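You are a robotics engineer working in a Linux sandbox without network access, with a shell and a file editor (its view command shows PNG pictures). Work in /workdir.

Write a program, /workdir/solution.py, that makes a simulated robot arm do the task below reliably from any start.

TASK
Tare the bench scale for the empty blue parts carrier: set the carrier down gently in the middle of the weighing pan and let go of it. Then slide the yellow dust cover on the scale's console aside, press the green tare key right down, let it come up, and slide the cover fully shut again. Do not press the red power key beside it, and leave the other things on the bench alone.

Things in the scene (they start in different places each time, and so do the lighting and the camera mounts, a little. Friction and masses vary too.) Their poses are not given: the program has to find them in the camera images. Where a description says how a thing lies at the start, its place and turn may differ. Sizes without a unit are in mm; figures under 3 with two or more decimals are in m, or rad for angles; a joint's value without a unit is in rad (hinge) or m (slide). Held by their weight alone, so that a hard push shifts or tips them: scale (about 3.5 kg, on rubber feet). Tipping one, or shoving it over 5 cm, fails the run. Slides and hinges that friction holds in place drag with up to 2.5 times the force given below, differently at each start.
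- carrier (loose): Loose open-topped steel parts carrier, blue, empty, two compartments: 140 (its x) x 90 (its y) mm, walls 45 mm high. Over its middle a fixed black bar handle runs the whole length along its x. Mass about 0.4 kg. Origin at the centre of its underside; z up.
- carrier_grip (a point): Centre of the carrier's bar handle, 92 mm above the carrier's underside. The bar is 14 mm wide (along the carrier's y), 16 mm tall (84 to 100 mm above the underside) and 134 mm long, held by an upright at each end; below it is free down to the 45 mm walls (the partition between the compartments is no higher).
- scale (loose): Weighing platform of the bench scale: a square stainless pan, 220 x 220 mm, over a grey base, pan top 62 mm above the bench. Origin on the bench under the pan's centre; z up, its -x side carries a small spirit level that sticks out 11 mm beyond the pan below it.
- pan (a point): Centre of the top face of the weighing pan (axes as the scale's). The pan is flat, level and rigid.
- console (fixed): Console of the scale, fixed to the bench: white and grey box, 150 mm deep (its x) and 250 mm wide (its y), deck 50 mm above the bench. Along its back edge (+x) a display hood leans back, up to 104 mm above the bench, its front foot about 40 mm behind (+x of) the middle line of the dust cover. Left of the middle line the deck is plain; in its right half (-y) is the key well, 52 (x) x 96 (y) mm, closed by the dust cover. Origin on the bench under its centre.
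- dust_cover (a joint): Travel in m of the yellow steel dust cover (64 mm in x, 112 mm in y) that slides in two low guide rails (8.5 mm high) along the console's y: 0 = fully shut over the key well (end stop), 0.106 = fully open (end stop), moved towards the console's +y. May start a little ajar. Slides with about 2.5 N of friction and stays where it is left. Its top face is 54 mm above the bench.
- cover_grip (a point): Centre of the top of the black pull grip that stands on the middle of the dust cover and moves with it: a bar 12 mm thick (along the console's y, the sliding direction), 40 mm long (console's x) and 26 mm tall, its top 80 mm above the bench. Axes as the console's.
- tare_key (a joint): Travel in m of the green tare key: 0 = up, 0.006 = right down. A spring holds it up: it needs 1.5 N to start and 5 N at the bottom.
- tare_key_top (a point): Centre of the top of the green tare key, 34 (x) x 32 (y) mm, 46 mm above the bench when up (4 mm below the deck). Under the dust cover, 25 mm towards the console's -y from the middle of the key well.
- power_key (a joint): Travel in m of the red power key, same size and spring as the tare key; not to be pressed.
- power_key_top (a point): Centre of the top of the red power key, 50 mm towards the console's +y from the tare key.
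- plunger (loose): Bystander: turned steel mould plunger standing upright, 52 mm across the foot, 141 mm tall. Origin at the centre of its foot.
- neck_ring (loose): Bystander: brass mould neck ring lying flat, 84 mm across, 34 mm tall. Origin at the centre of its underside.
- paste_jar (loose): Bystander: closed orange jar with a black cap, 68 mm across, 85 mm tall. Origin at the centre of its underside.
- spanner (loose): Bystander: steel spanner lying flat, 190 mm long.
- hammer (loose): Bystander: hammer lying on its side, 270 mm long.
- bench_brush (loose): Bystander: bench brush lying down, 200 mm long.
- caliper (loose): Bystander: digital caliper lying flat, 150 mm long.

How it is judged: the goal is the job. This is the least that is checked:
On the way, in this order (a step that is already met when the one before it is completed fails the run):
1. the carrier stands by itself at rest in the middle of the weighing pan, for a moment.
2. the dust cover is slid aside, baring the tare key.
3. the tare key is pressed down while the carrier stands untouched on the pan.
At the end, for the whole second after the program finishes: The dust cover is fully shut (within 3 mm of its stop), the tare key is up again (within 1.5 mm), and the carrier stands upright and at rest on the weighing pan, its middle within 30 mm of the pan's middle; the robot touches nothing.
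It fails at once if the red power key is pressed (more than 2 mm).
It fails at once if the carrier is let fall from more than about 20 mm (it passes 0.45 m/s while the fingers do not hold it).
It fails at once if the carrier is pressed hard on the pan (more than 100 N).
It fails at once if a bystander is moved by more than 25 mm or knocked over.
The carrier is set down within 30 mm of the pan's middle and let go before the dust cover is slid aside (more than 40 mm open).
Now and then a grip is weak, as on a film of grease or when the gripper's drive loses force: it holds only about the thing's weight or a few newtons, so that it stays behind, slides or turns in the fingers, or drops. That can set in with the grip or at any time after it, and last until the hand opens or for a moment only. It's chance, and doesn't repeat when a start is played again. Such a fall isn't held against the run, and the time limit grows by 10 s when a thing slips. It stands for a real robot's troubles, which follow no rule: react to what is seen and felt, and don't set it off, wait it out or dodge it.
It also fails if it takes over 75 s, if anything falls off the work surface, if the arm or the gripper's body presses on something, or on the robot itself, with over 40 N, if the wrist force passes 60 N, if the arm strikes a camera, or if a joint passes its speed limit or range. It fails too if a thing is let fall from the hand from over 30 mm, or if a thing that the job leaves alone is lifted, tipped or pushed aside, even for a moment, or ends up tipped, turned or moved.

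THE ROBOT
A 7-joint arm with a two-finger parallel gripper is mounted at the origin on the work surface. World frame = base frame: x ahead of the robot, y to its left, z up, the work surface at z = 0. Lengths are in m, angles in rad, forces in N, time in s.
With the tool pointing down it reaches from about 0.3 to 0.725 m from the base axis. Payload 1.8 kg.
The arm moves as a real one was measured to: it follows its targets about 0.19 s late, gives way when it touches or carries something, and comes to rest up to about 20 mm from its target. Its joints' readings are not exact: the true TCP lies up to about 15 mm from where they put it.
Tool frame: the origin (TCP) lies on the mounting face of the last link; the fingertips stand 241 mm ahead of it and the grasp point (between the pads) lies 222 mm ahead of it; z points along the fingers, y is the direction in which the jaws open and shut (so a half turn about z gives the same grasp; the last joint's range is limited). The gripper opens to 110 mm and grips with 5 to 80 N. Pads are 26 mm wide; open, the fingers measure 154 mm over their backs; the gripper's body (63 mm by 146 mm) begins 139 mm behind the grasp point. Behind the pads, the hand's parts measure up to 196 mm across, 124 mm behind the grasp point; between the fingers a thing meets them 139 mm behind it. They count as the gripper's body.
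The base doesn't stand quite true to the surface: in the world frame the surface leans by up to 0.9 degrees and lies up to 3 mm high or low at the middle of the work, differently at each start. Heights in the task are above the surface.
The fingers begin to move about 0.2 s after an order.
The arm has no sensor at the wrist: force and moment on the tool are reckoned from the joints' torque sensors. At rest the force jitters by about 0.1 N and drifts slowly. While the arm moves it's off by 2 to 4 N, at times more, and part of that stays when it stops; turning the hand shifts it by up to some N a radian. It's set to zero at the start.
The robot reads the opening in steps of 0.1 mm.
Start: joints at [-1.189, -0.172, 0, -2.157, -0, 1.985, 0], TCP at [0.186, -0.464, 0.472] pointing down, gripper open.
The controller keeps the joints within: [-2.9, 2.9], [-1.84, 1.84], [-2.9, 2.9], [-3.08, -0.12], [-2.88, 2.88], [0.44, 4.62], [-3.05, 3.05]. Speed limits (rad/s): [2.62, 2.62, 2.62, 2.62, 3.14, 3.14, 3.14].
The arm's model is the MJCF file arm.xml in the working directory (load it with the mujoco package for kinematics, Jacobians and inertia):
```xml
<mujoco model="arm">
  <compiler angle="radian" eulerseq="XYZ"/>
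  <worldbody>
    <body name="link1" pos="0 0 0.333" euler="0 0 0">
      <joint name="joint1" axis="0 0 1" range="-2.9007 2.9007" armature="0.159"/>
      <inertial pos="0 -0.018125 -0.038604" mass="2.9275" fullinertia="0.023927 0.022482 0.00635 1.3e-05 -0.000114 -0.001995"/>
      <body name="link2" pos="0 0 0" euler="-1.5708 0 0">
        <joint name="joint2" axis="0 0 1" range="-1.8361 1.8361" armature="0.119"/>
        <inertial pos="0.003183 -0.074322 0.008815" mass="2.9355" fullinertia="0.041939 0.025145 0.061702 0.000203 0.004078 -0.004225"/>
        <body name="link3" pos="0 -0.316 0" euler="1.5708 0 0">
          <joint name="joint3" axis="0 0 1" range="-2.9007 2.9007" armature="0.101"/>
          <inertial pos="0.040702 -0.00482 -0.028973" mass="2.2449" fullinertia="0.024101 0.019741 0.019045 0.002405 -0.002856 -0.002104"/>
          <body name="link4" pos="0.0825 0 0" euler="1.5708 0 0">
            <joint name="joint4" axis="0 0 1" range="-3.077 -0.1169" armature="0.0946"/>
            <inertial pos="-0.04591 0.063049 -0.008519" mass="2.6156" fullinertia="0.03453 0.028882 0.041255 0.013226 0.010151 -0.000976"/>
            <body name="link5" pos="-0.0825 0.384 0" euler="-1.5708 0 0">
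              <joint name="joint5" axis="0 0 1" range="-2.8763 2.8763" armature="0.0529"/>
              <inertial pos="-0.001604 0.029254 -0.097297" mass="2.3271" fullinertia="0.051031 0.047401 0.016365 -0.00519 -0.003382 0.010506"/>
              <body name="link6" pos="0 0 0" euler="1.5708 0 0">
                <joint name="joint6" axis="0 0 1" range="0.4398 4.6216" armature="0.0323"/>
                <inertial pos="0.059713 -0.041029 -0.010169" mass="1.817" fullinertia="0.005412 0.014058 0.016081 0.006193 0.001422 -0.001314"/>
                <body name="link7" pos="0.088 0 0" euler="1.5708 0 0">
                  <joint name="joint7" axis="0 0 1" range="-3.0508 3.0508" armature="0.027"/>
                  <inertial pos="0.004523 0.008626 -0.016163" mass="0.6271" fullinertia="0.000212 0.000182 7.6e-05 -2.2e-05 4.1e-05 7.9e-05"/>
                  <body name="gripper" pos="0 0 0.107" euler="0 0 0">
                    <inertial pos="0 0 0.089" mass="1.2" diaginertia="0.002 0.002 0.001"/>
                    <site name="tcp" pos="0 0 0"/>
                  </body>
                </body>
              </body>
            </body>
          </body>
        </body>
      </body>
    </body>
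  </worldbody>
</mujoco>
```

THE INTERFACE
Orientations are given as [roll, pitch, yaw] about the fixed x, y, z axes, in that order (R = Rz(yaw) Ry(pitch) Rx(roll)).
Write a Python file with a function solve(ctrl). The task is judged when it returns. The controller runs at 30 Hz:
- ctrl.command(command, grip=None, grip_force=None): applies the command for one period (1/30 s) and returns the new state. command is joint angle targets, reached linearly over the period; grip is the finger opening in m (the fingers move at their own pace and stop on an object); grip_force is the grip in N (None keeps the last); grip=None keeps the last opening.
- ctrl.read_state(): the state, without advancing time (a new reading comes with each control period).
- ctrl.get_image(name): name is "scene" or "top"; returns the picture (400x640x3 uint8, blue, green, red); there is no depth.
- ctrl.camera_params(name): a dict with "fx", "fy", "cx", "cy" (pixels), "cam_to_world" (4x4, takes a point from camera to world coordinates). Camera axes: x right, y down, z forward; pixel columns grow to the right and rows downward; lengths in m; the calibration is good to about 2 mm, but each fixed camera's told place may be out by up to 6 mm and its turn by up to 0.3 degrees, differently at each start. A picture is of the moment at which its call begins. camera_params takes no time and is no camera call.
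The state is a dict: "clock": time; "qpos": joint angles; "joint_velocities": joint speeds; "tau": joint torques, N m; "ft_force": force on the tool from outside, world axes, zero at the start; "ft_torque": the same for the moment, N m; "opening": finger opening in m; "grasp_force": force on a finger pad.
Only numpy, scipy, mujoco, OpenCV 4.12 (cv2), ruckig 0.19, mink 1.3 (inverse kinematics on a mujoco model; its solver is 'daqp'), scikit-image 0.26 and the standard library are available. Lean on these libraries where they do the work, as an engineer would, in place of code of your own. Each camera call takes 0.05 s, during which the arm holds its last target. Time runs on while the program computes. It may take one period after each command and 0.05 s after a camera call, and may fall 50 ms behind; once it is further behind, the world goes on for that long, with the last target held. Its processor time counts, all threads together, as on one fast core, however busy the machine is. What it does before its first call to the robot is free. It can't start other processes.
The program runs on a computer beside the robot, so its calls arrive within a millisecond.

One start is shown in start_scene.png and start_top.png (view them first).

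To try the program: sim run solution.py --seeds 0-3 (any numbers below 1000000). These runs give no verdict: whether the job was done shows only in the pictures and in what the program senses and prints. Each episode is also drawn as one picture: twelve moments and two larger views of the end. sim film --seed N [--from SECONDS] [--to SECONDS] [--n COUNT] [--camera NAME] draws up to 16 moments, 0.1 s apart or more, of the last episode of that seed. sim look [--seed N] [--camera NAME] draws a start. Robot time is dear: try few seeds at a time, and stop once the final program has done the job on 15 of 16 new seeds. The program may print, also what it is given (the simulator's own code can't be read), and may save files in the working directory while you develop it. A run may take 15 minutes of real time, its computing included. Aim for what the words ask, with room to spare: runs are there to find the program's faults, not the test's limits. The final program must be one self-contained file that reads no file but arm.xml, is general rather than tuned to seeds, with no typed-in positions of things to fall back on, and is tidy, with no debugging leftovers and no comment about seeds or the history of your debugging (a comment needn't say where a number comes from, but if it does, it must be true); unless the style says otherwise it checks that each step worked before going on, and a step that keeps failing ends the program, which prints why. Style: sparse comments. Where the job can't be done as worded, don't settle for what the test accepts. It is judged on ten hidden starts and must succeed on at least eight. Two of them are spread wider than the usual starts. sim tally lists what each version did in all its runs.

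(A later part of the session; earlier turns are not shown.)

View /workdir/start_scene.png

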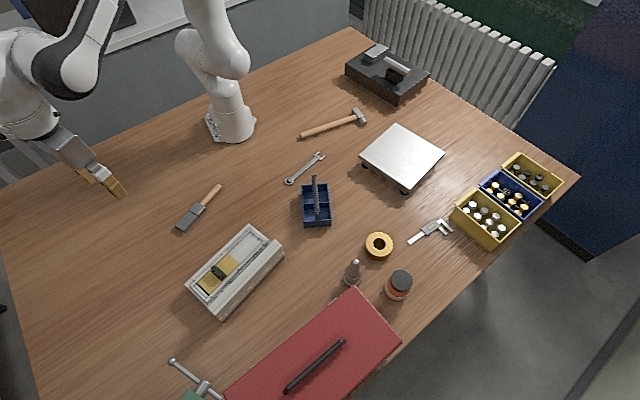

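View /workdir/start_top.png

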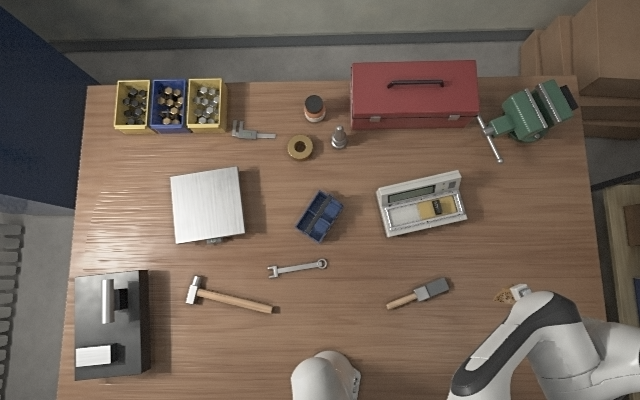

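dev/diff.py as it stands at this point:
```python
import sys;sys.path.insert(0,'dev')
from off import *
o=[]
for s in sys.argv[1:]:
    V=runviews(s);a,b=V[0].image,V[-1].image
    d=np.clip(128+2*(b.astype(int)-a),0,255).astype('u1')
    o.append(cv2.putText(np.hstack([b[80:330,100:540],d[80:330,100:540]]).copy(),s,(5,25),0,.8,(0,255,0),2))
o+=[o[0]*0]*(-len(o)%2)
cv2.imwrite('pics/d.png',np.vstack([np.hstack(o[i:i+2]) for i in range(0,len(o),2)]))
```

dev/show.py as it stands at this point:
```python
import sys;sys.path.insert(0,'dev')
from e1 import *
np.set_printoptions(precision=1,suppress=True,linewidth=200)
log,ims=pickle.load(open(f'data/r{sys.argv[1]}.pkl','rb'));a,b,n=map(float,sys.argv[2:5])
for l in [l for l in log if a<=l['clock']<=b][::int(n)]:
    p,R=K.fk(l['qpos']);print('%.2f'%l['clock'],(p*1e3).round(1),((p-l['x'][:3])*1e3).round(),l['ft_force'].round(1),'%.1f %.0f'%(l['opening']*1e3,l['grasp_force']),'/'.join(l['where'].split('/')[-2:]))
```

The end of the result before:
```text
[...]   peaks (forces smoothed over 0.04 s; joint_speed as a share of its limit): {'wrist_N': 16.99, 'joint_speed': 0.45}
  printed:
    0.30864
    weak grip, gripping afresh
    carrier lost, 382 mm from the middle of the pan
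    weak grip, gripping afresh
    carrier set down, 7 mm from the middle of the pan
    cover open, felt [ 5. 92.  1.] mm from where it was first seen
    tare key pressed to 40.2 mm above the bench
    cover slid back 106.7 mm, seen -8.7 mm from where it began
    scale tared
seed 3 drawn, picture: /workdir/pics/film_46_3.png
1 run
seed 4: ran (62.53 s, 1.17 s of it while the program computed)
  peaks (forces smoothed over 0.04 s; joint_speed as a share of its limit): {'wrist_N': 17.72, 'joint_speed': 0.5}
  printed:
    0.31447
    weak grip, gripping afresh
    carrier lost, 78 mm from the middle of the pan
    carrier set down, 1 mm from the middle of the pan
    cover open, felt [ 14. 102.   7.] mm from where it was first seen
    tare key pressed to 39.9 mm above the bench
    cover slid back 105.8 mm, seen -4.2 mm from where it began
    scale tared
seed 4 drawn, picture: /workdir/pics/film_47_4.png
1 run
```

```bash
cd /workdir; mv data/run_0.30864.pkl data/r3.pkl; mv data/run_0.31447.pkl data/r4.pkl; python dev/diff.py 3 4 104 105 106 107 108 109; python dev/show.py 3 7.5 31 5
```

View /workdir/pics/d.png

View /workdir/pics/film_47_4.png

```text
7.50 [427.4  21.1  68.5] [-0.  1.  1.] [-0.8 -1.6 -1.9] 28.4 0 lift_carrier/set_jaws
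7.67 [427.1  21.1  68.4] [-0.  1.  0.] [ 0.5 -0.7 -0.2] 12.7 13 carry_to_pan/lift_carrier
7.83 [427.2  21.1  68.4] [-0.  1.  0.] [-0.8 -0.7 -0.9] 11.4 60 carry_to_pan/lift_carrier
8.00 [427.2  21.1  68.4] [-0.  1. -0.] [-0.8 -0.7 -0.9] 11.4 60 lift_carrier/move
8.17 [428.   21.2  70.7] [  1.   1. -12.] [-0.3 -1.6 -8.8] 11.5 60 lift_carrier/move
8.33 [427.6  21.1  90.2] [  0.   1. -23.] [ 0.1 -2.  -8.7] 11.5 60 lift_carrier/move
8.50 [426.2  21.1 123.9] [ -1.   1. -20.] [-0.9 -0.5 -8.3] 11.5 20 lift_carrier/move
8.67 [423.4  20.9 146. ] [-4.  1. -4.] [ 0.3  0.1 -5.2] 11.5 20 set_down/move
8.83 [423.5  21.  146.6] [-4.  1.  3.] [-0.3  0.2 -5.7] 11.5 20 set_down/move
9.00 [423.3  20.9 133. ] [-4.  1.  8.] [ 0.6 -0.6 -4.3] 11.5 20 set_down/move
9.17 [424.8  20.9 113.4] [-3.  1. -0.] [-1.5 -1.  -6.2] 11.5 20 set_down/move
9.33 [428.3  20.8 111.6] [ 1.  1. -1.] [-2.1 -0.5 -5.9] 11.5 20 set_down/feel
9.50 [429.   20.8 113. ] [2. 1. 4.] [-1. -1. -5.] 11.5 20 set_down/feel
9.67 [426.6  20.6 107.9] [-1.  1.  4.] [ 0.  -0.5 -4.8] 11.5 20 set_down/feel
9.83 [426.3  20.5 102.3] [-1.  0.  3.] [-0.3 -0.5 -4.4] 11.5 20 set_down/feel
10.00 [426.8  20.5  97.1] [-1.  0.  3.] [-0.1 -0.4 -3.4] 11.5 20 set_down/feel
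10.17 [427.4  20.5  92.2] [-0.  0.  3.] [-0.  -0.5 -3.6] 11.5 20 set_down/feel
10.33 [427.6  20.4  87.3] [0. 0. 3.] [-0.8 -1.4 -4.5] 11.5 20 set_down/feel
10.50 [427.7  20.4  82.5] [0. 0. 3.] [-1.7 -0.8 -4.1] 11.5 20 set_down/feel
10.67 [427.7  20.4  77.6] [0. 0. 3.] [-0.5 -0.8 -5. ] 11.5 20 set_down/feel
10.83 [427.8  20.3  72.6] [0. 0. 3.] [-0.9 -0.6 -4.3] 11.5 20 set_down/feel
11.00 [427.8  20.3  68.4] [0. 0. 3.] [-2.9  0.   3.1] 11.4 20 set_down/feel
11.17 [429.7  20.3  68.9] [2. 0. 4.] [-0.4 -0.6 -5.2] 11.5 60 lift_carrier/set_jaws
11.33 [429.8  20.3  68.8] [2. 0. 4.] [-0.4 -0.7 -1.7] 25.7 0 lift_carrier/set_jaws
11.50 [431.   20.4  69.1] [4. 0. 4.] [-1.4 -0.5 -2.3] 39.6 0 lift_carrier/move
11.67 [431.2  20.4  69.3] [4. 0. 2.] [-1.4 -0.6 -2.8] 39.9 0 lift_carrier/move
11.83 [430.1  20.3  69.3] [3. 0. 1.] [-1.2 -1.  -2.8] 39.9 0 lift_carrier/settle
12.00 [429.9  20.3  69.3] [2. 0. 1.] [-0.7 -0.8 -2.8] 40.1 0 lift_carrier/settle
12.17 [429.4  20.3  69.2] [2. 0. 1.] [-0.3 -0.7 -3.1] 40.1 0 lift_carrier/settle
12.33 [429.1  20.3  69.1] [2. 0. 1.] [-0.1 -0.9 -2.8] 40.1 0 lift_carrier/settle
12.50 [429.1  20.3  69.1] [2. 0. 1.] [-0.2 -0.8 -2.8] 40.1 0 lift_carrier/settle
12.67 [428.8  20.3  69. ] [1. 0. 1.] [-0.  -0.8 -3.1] 40.1 0 lift_carrier/settle
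12.83 [428.8  20.3  69. ] [1. 0. 1.] [-0.2 -0.9 -2.9] 40.1 0 lift_carrier/settle
13.00 [428.8  20.3  69. ] [1. 0. 1.] [-0.3 -0.8 -3. ] 40.1 0 lift_carrier/set_jaws
13.17 [428.6  20.2  69. ] [1. 0. 1.] [-0.3 -0.6 -2.9] 40.1 0 lift_carrier/set_jaws
13.33 [428.6  20.2  69. ] [1. 0. 1.] [-0.3 -0.7 -3. ] 26.5 0 lift_carrier/set_jaws
13.50 [428.5  20.2  68.9] [1. 0. 1.] [-0.7  0.1 -0.9] 11.4 60 carry_to_pan/lift_carrier
13.67 [428.5  20.2  69. ] [1. 0. 1.] [-0.2 -0.1 -1.6] 11.4 60 carry_to_pan/lift_carrier
13.83 [428.5  20.2  69. ] [ 1.  0. -1.] [ 0.3 -0.1 -3.2] 11.4 60 lift_carrier/move
14.00 [427.1  20.1  73.6] [ -0.   0. -15.] [ 0.5 -0.2 -9.1] 11.5 60 lift_carrier/move
14.17 [425.4  20.   98.2] [ -2.  -0. -22.] [-0.4  0.5 -8.2] 11.5 60 lift_carrier/move
14.33 [424.2  20.  132.7] [ -3.  -0. -21.] [ 0.9 -0.9 -6.9] 11.5 60 lift_carrier/move
14.50 [424.   20.  166.8] [ -3.  -0. -20.] [-1.3  0.2 -7.3] 11.5 60 lift_carrier/move
14.67 [424.5  20.  199.8] [ -3.  -0. -20.] [-0.3  0.9 -7.9] 11.5 60 lift_carrier/move
14.83 [425.   20.  231.5] [ -2.  -0. -16.] [-0.1 -1.9 -5.7] 11.5 60 lift_carrier/move
15.00 [424.6  20.  249.2] [-3. -0. -6.] [-1.3 -1.1 -6.1] 11.5 60 lift_carrier/move
15.17 [424.8  20.  250.4] [-3. -1. -5.] [-1.4 -1.6 -7.6] 11.5 60 carry_to_pan/move
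15.33 [426.4  22.3 251.3] [ -7. -11.  -4.] [-2.1 -3.7 -6.7] 11.5 60 carry_to_pan/move
15.50 [436.5  42.  253.6] [-11. -25.  -1.] [-1.2 -2.8 -3.7] 20.1 0 carry_to_pan/move
15.67 [460.5  84.4 261.4] [ -8. -33.   6.] [ 1.  -2.2 -0.6] 19.1 0 carry_to_pan/move
15.83 [487.4 138.9 264.2] [ -2. -29.   9.] [-1.2 -2.5 -1. ] 0.6 0 carry_to_pan/move
16.00 [505.8 182.6 260.9] [  4. -15.   6.] [ 0.6 -0.4 -2.5] 0.5 0 carry_to_pan/move
16.17 [507.6 201.1 256.6] [ 3. -2.  2.] [ 0.  -0.5 -1.4] 0.5 0 load_pan/set_jaws
16.33 [500.9 199.4 256.4] [-4. -4.  1.] [ 0.9 -0.2 -1.7] 0.5 0 load_pan/set_jaws
16.50 [497.3 197.6 259.8] [-7. -6.  5.] [-0.4 -0.6 -1.9] 44.0 0 load_pan/set_jaws
16.67 [496.1 197.1 260.9] [-8. -6.  6.] [-1.  -0.4 -2.7] 49.8 0 travel/move
16.83 [497.  197.4 259.1] [-4.  4.  5.] [-1.9  0.2 -2.7] 50.0 0 travel/move
17.00 [493.6 184.1 253.5] [ 4. 20.  2.] [ 1.1  2.7 -1.4] 50.0 0 travel/move
17.17 [480.1 145.5 248.2] [10. 31.  0.] [ 1.3  2.7 -3. ] 50.0 0 travel/move
17.33 [458.2  84.7 246.1] [14. 37.  3.] [ 0.4  1.3 -1.4] 50.0 0 travel/move
17.50 [431.5  14.6 243.2] [15. 36.  6.] [ 0.8 -0.3 -2.2] 50.0 0 travel/move
17.67 [405.  -53.1 237.1] [16. 39.  5.] [-0.   0.3 -1.2] 50.0 0 travel/move
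17.83 [ 379.9 -120.6  229.2] [18. 41.  3.] [ 0.8  1.6 -1.3] 50.0 0 travel/move
18.00 [ 354.9 -189.5  221. ] [20. 41.  1.] [-0.3  0.8 -2.2] 50.0 0 travel/move
18.17 [ 331.  -258.7  214.8] [21. 35. -1.] [ 0.9 -1.  -2.4] 50.0 0 travel/move
18.33 [ 310.5 -314.   211.6] [17. 22. -1.] [ 0.9 -1.3 -1.4] 50.0 0 travel/move
18.50 [ 294.9 -347.4  210.7] [10. 11.  0.] [ 0.5 -2.5 -2.2] 50.0 0 travel/move
18.67 [ 285.8 -359.3  211.2] [3. 3. 1.] [-0.4  1.  -2.5] 50.0 0 travel/move
19.04 [ 283.1 -360.8  212. ] [0. 2. 2.] [ 0.7  1.2 -2.3] 50.0 0 travel/move
19.21 [ 283.3 -359.6  211.5] [-2. -5.  1.] [ 0.1 -1.  -1.3] 54.8 0 travel/move
19.38 [ 286.7 -344.1  210.1] [ -5. -14.   0.] [-1.8 -4.  -1.9] 65.7 0 travel/move
19.54 [ 294.9 -313.1  210.4] [ -6. -17.   0.] [-0.8 -2.4 -1.2] 66.0 0 travel/move
19.71 [ 303.4 -279.1  210.4] [ -6. -17.   0.] [-1.7 -1.3 -1.9] 66.0 0 travel/move
19.88 [ 311.9 -246.3  210.2] [ -6. -18.   0.] [ 0.6 -1.6 -0.7] 66.0 0 travel/move
20.04 [ 321.3 -213.8  209.8] [ -6. -19.  -0.] [-3.  -2.4 -2.3] 66.0 0 travel/move
20.21 [ 331.2 -180.8  209.5] [ -5. -20.  -0.] [-3.5 -2.5 -0.9] 66.0 0 travel/move
20.38 [ 340.9 -147.2  209.4] [ -4. -21.  -1.] [-2.2 -1.9 -2.2] 66.0 0 travel/move
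20.54 [ 350.4 -113.4  209.4] [ -4. -21.  -1.] [-1.7 -3.7 -1.4] 66.0 0 travel/move
20.71 [359.4 -79.4 209.4] [ -4. -21.  -1.] [-2.7 -2.9 -1.1] 66.0 0 travel/move
20.88 [366.3 -45.1 209.7] [ -6. -21.  -0.] [-1.5 -1.9 -1.6] 66.0 0 travel/move
21.04 [375.6 -11.8 210.6] [ -5. -18.   1.] [-2.5 -2.2 -0.5] 66.0 0 travel/move
21.21 [383.7  13.5 210.4] [ -1. -10.   0.] [-2.3 -2.  -1.5] 66.0 0 travel/move
21.38 [385.2  22.3 209.7] [ 0. -3. -0.] [-0.9 -3.5 -1.3] 66.0 0 travel/move
21.54 [385.3  23.1 210.1] [ 0. -2.  2.] [-0.5 -3.9 -1.3] 66.0 0 straddle_bar/move
21.71 [382.9  24.  202.2] [-2. -1. 12.] [-0.3 -2.6  2. ] 66.0 0 straddle_bar/move
21.88 [382.1  24.7 173. ] [-3. -1. 16.] [-1.3 -1.8 -0.7] 66.0 0 straddle_bar/move
22.04 [384.8  24.9 140.3] [-0. -1.  9.] [-0.9 -1.7 -1.6] 66.0 0 straddle_bar/move
22.21 [388.4  25.1 126.7] [ 3. -0.  2.] [-1.9 -2.5 -1.6] 66.0 0 straddle_bar/move
22.38 [389.2  25.2 128.6] [ 4. -0.  6.] [-1.8 -1.7  0.1] 66.0 0 straddle_bar/feel
22.54 [385.3  25.  122. ] [ 0. -0.  8.] [-1.8 -2.4  0.4] 66.0 0 straddle_bar/feel
22.71 [384.   25.  110.1] [-1. -0.  7.] [-1.7 -1.6  0.1] 66.0 0 straddle_bar/feel
22.88 [384.3  25.1  99.4] [-1. -0.  6.] [-1.1 -1.7 -0.5] 66.0 0 straddle_bar/feel
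23.04 [384.9  25.2  89.4] [-0. -0.  6.] [ 0.3 -2.7  0.3] 66.0 0 straddle_bar/feel
23.21 [385.4  25.3  79.6] [ 0. -0.  6.] [-0.7 -0.7 -0.3] 66.0 0 straddle_bar/feel
23.38 [385.9  25.3  70.5] [ 1. -0.  2.] [-0.8 -2.9 -1.3] 66.0 0 straddle_bar/feel
23.54 [386.7  25.4  69.3] [ 2. -0.  1.] [-1.5 -2.1 -1.5] 66.0 0 straddle_bar/settle
23.71 [386.6  25.4  69.2] [ 1. -0.  1.] [-1.5 -2.  -1.7] 66.0 0 straddle_bar/settle
23.88 [386.3  25.4  69. ] [ 1. -0.  1.] [-1.8 -2.  -1.3] 66.0 0 straddle_bar/settle
24.04 [385.9  25.4  68.8] [ 1. -0.  1.] [-1.5 -1.9 -1. ] 66.0 0 straddle_bar/centre_on_bar
24.21 [385.9  25.4  68.7] [ 1. -0.  1.] [-1.5 -1.8 -1.1] 66.0 0 straddle_bar/centre_on_bar
24.38 [385.9  25.4  68.7] [ 1. -0.  1.] [-1.5 -1.7 -1.2] 66.0 0 centre_on_bar/set_jaws
24.54 [385.9  25.4  68.7] [ 1. -0.  1.] [-1.5 -1.8 -1.2] 62.0 0 centre_on_bar/set_jaws
24.71 [385.9  25.4  68.7] [ 1. -0.  1.] [-1.6 -1.7 -1.1] 55.3 0 centre_on_bar/set_jaws
24.88 [385.9  25.4  68.7] [ 1. -0.  1.] [-1.6 -1.7 -1.2] 48.6 0 centre_on_bar/set_jaws
25.04 [385.9  25.4  68.7] [ 1. -0.  1.] [-1.6 -1.6 -1.2] 42.0 0 centre_on_bar/set_jaws
25.21 [385.9  25.4  68.7] [ 1. -0.  1.] [-1.6 -1.7 -1.2] 35.3 0 centre_on_bar/set_jaws
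25.38 [385.9  25.4  68.7] [ 1. -0.  1.] [-1.6 -1.7 -1.2] 28.7 0 centre_on_bar/set_jaws
25.54 [386.   25.4  68.7] [-1. -0.  1.] [-1.2 -1.6 -1.6] 22.0 0 centre_on_bar/move
25.71 [389.7  25.6  68.9] [-2.  0.  1.] [-2.5 -2.6 -0.7] 29.4 0 centre_on_bar/move
25.88 [391.6  25.8  68.7] [-0.  0.  1.] [-2.1 -2.3 -0.9] 31.2 0 lift_carrier/set_jaws
26.04 [391.6  25.8  68.7] [-0.  0.  1.] [-2.5 -2.2 -1.3] 29.6 0 lift_carrier/set_jaws
26.21 [391.4  25.8  68.6] [-0.  0.  1.] [-2.4 -2.2 -1.5] 14.5 0 carry_to_pan/lift_carrier
26.38 [391.6  25.8  68.6] [-0.  0.  1.] [-2.5 -1.9 -1.1] 11.5 60 carry_to_pan/lift_carrier
26.54 [391.6  25.8  68.6] [-0.  0.  1.] [-3.  -1.7 -1.1] 11.8 22 lift_carrier/set_jaws
26.71 [391.5  25.8  68.6] [-0.  0.  1.] [-2.4 -1.9 -1.5] 16.6 0 lift_carrier/set_jaws
26.88 [391.6  25.8  68.6] [-0.  0.  1.] [-2.4 -2.  -1.5] 39.2 0 lift_carrier/set_jaws
27.04 [391.5  25.8  68.6] [-0.  0.  1.] [-2.4 -2.  -1.6] 39.9 0 lift_carrier/set_jaws
27.21 [391.5  25.8  68.6] [-0.  0.  1.] [-2.3 -2.2 -1.6] 39.9 0 lift_carrier/set_jaws
27.38 [391.5  25.8  68.6] [-0.  0.  1.] [-2.4 -2.2 -1.6] 26.5 0 lift_carrier/set_jaws
27.54 [391.5  25.8  68.6] [-0.  0.  1.] [-2.7 -2.1 -2.1] 10.4 52 carry_to_pan/lift_carrier
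27.71 [391.5  25.8  68.6] [-0.  0.  1.] [-2.5 -2.3 -2. ] 9.6 60 carry_to_pan/lift_carrier
27.88 [391.5  25.8  68.6] [-0.  0. -1.] [-2.5 -2.3 -2.1] 9.6 60 lift_carrier/move
28.04 [392.1  25.8  72.4] [  0.   0. -16.] [-2.8 -1.8 -8.9] 9.6 60 lift_carrier/move
28.21 [391.8  25.8  96.7] [  0.   0. -24.] [-2.2 -2.5 -7.4] 9.6 60 lift_carrier/move
28.38 [390.6  25.7 131.5] [ -1.   0. -22.] [-0.4 -2.4 -8. ] 9.6 60 lift_carrier/move
28.54 [389.8  25.6 166.1] [ -2.   0. -21.] [-1.7 -1.9 -7.2] 9.6 60 lift_carrier/move
28.71 [389.6  25.5 199.5] [ -2.   0. -21.] [-2.3 -1.8 -7. ] 9.6 60 lift_carrier/move
28.88 [389.6  25.5 231.4] [ -2.   0. -16.] [-0.6 -2.  -6.8] 9.6 60 lift_carrier/move
29.04 [389.   25.4 249. ] [-3. -0. -6.] [-1.2 -2.4 -4.5] 9.6 60 lift_carrier/move
29.21 [389.1  25.4 250.2] [-3. -1. -5.] [-1.9 -1.6 -6.9] 9.6 60 carry_to_pan/move
29.38 [390.8  28.9 250.9] [ -8. -10.  -4.] [-2.8 -4.1 -5.7] 9.6 60 carry_to_pan/move
29.54 [402.9  49.2 252.8] [-13. -21.  -2.] [-2.5 -5.7 -6. ] 9.6 60 carry_to_pan/move
29.71 [428.9  88.8 254.9] [-13. -29.  -0.] [-1.9 -4.4 -6.1] 9.6 60 carry_to_pan/move
29.88 [460.4 139.3 256.3] [ -9. -30.   1.] [-1.8 -3.7 -4.1] 9.6 60 carry_to_pan/move
30.04 [491.1 191.3 256.2] [ -6. -29.   1.] [-1.7 -2.8 -4.3] 9.6 60 carry_to_pan/move
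30.21 [518.3 243.7 256.5] [ -7. -28.   2.] [-1.1 -3.  -5.9] 9.6 60 carry_to_pan/move
30.38 [543.8 295.5 258.5] [ -7. -23.   4.] [-0.6 -2.4 -6. ] 9.6 60 carry_to_pan/move
30.54 [562.9 335.9 260.5] [ -4. -12.   5.] [-1.7 -3.1 -6.3] 9.6 60 carry_to_pan/move
30.71 [568.7 354.8 259.7] [-3. -4.  5.] [-0.7 -1.5 -4.4] 9.6 60 carry_to_pan/move
30.88 [566.8 355.7 258.2] [-5. -3.  3.] [-0.8 -2.4 -3.8] 9.6 60 set_down/move
```

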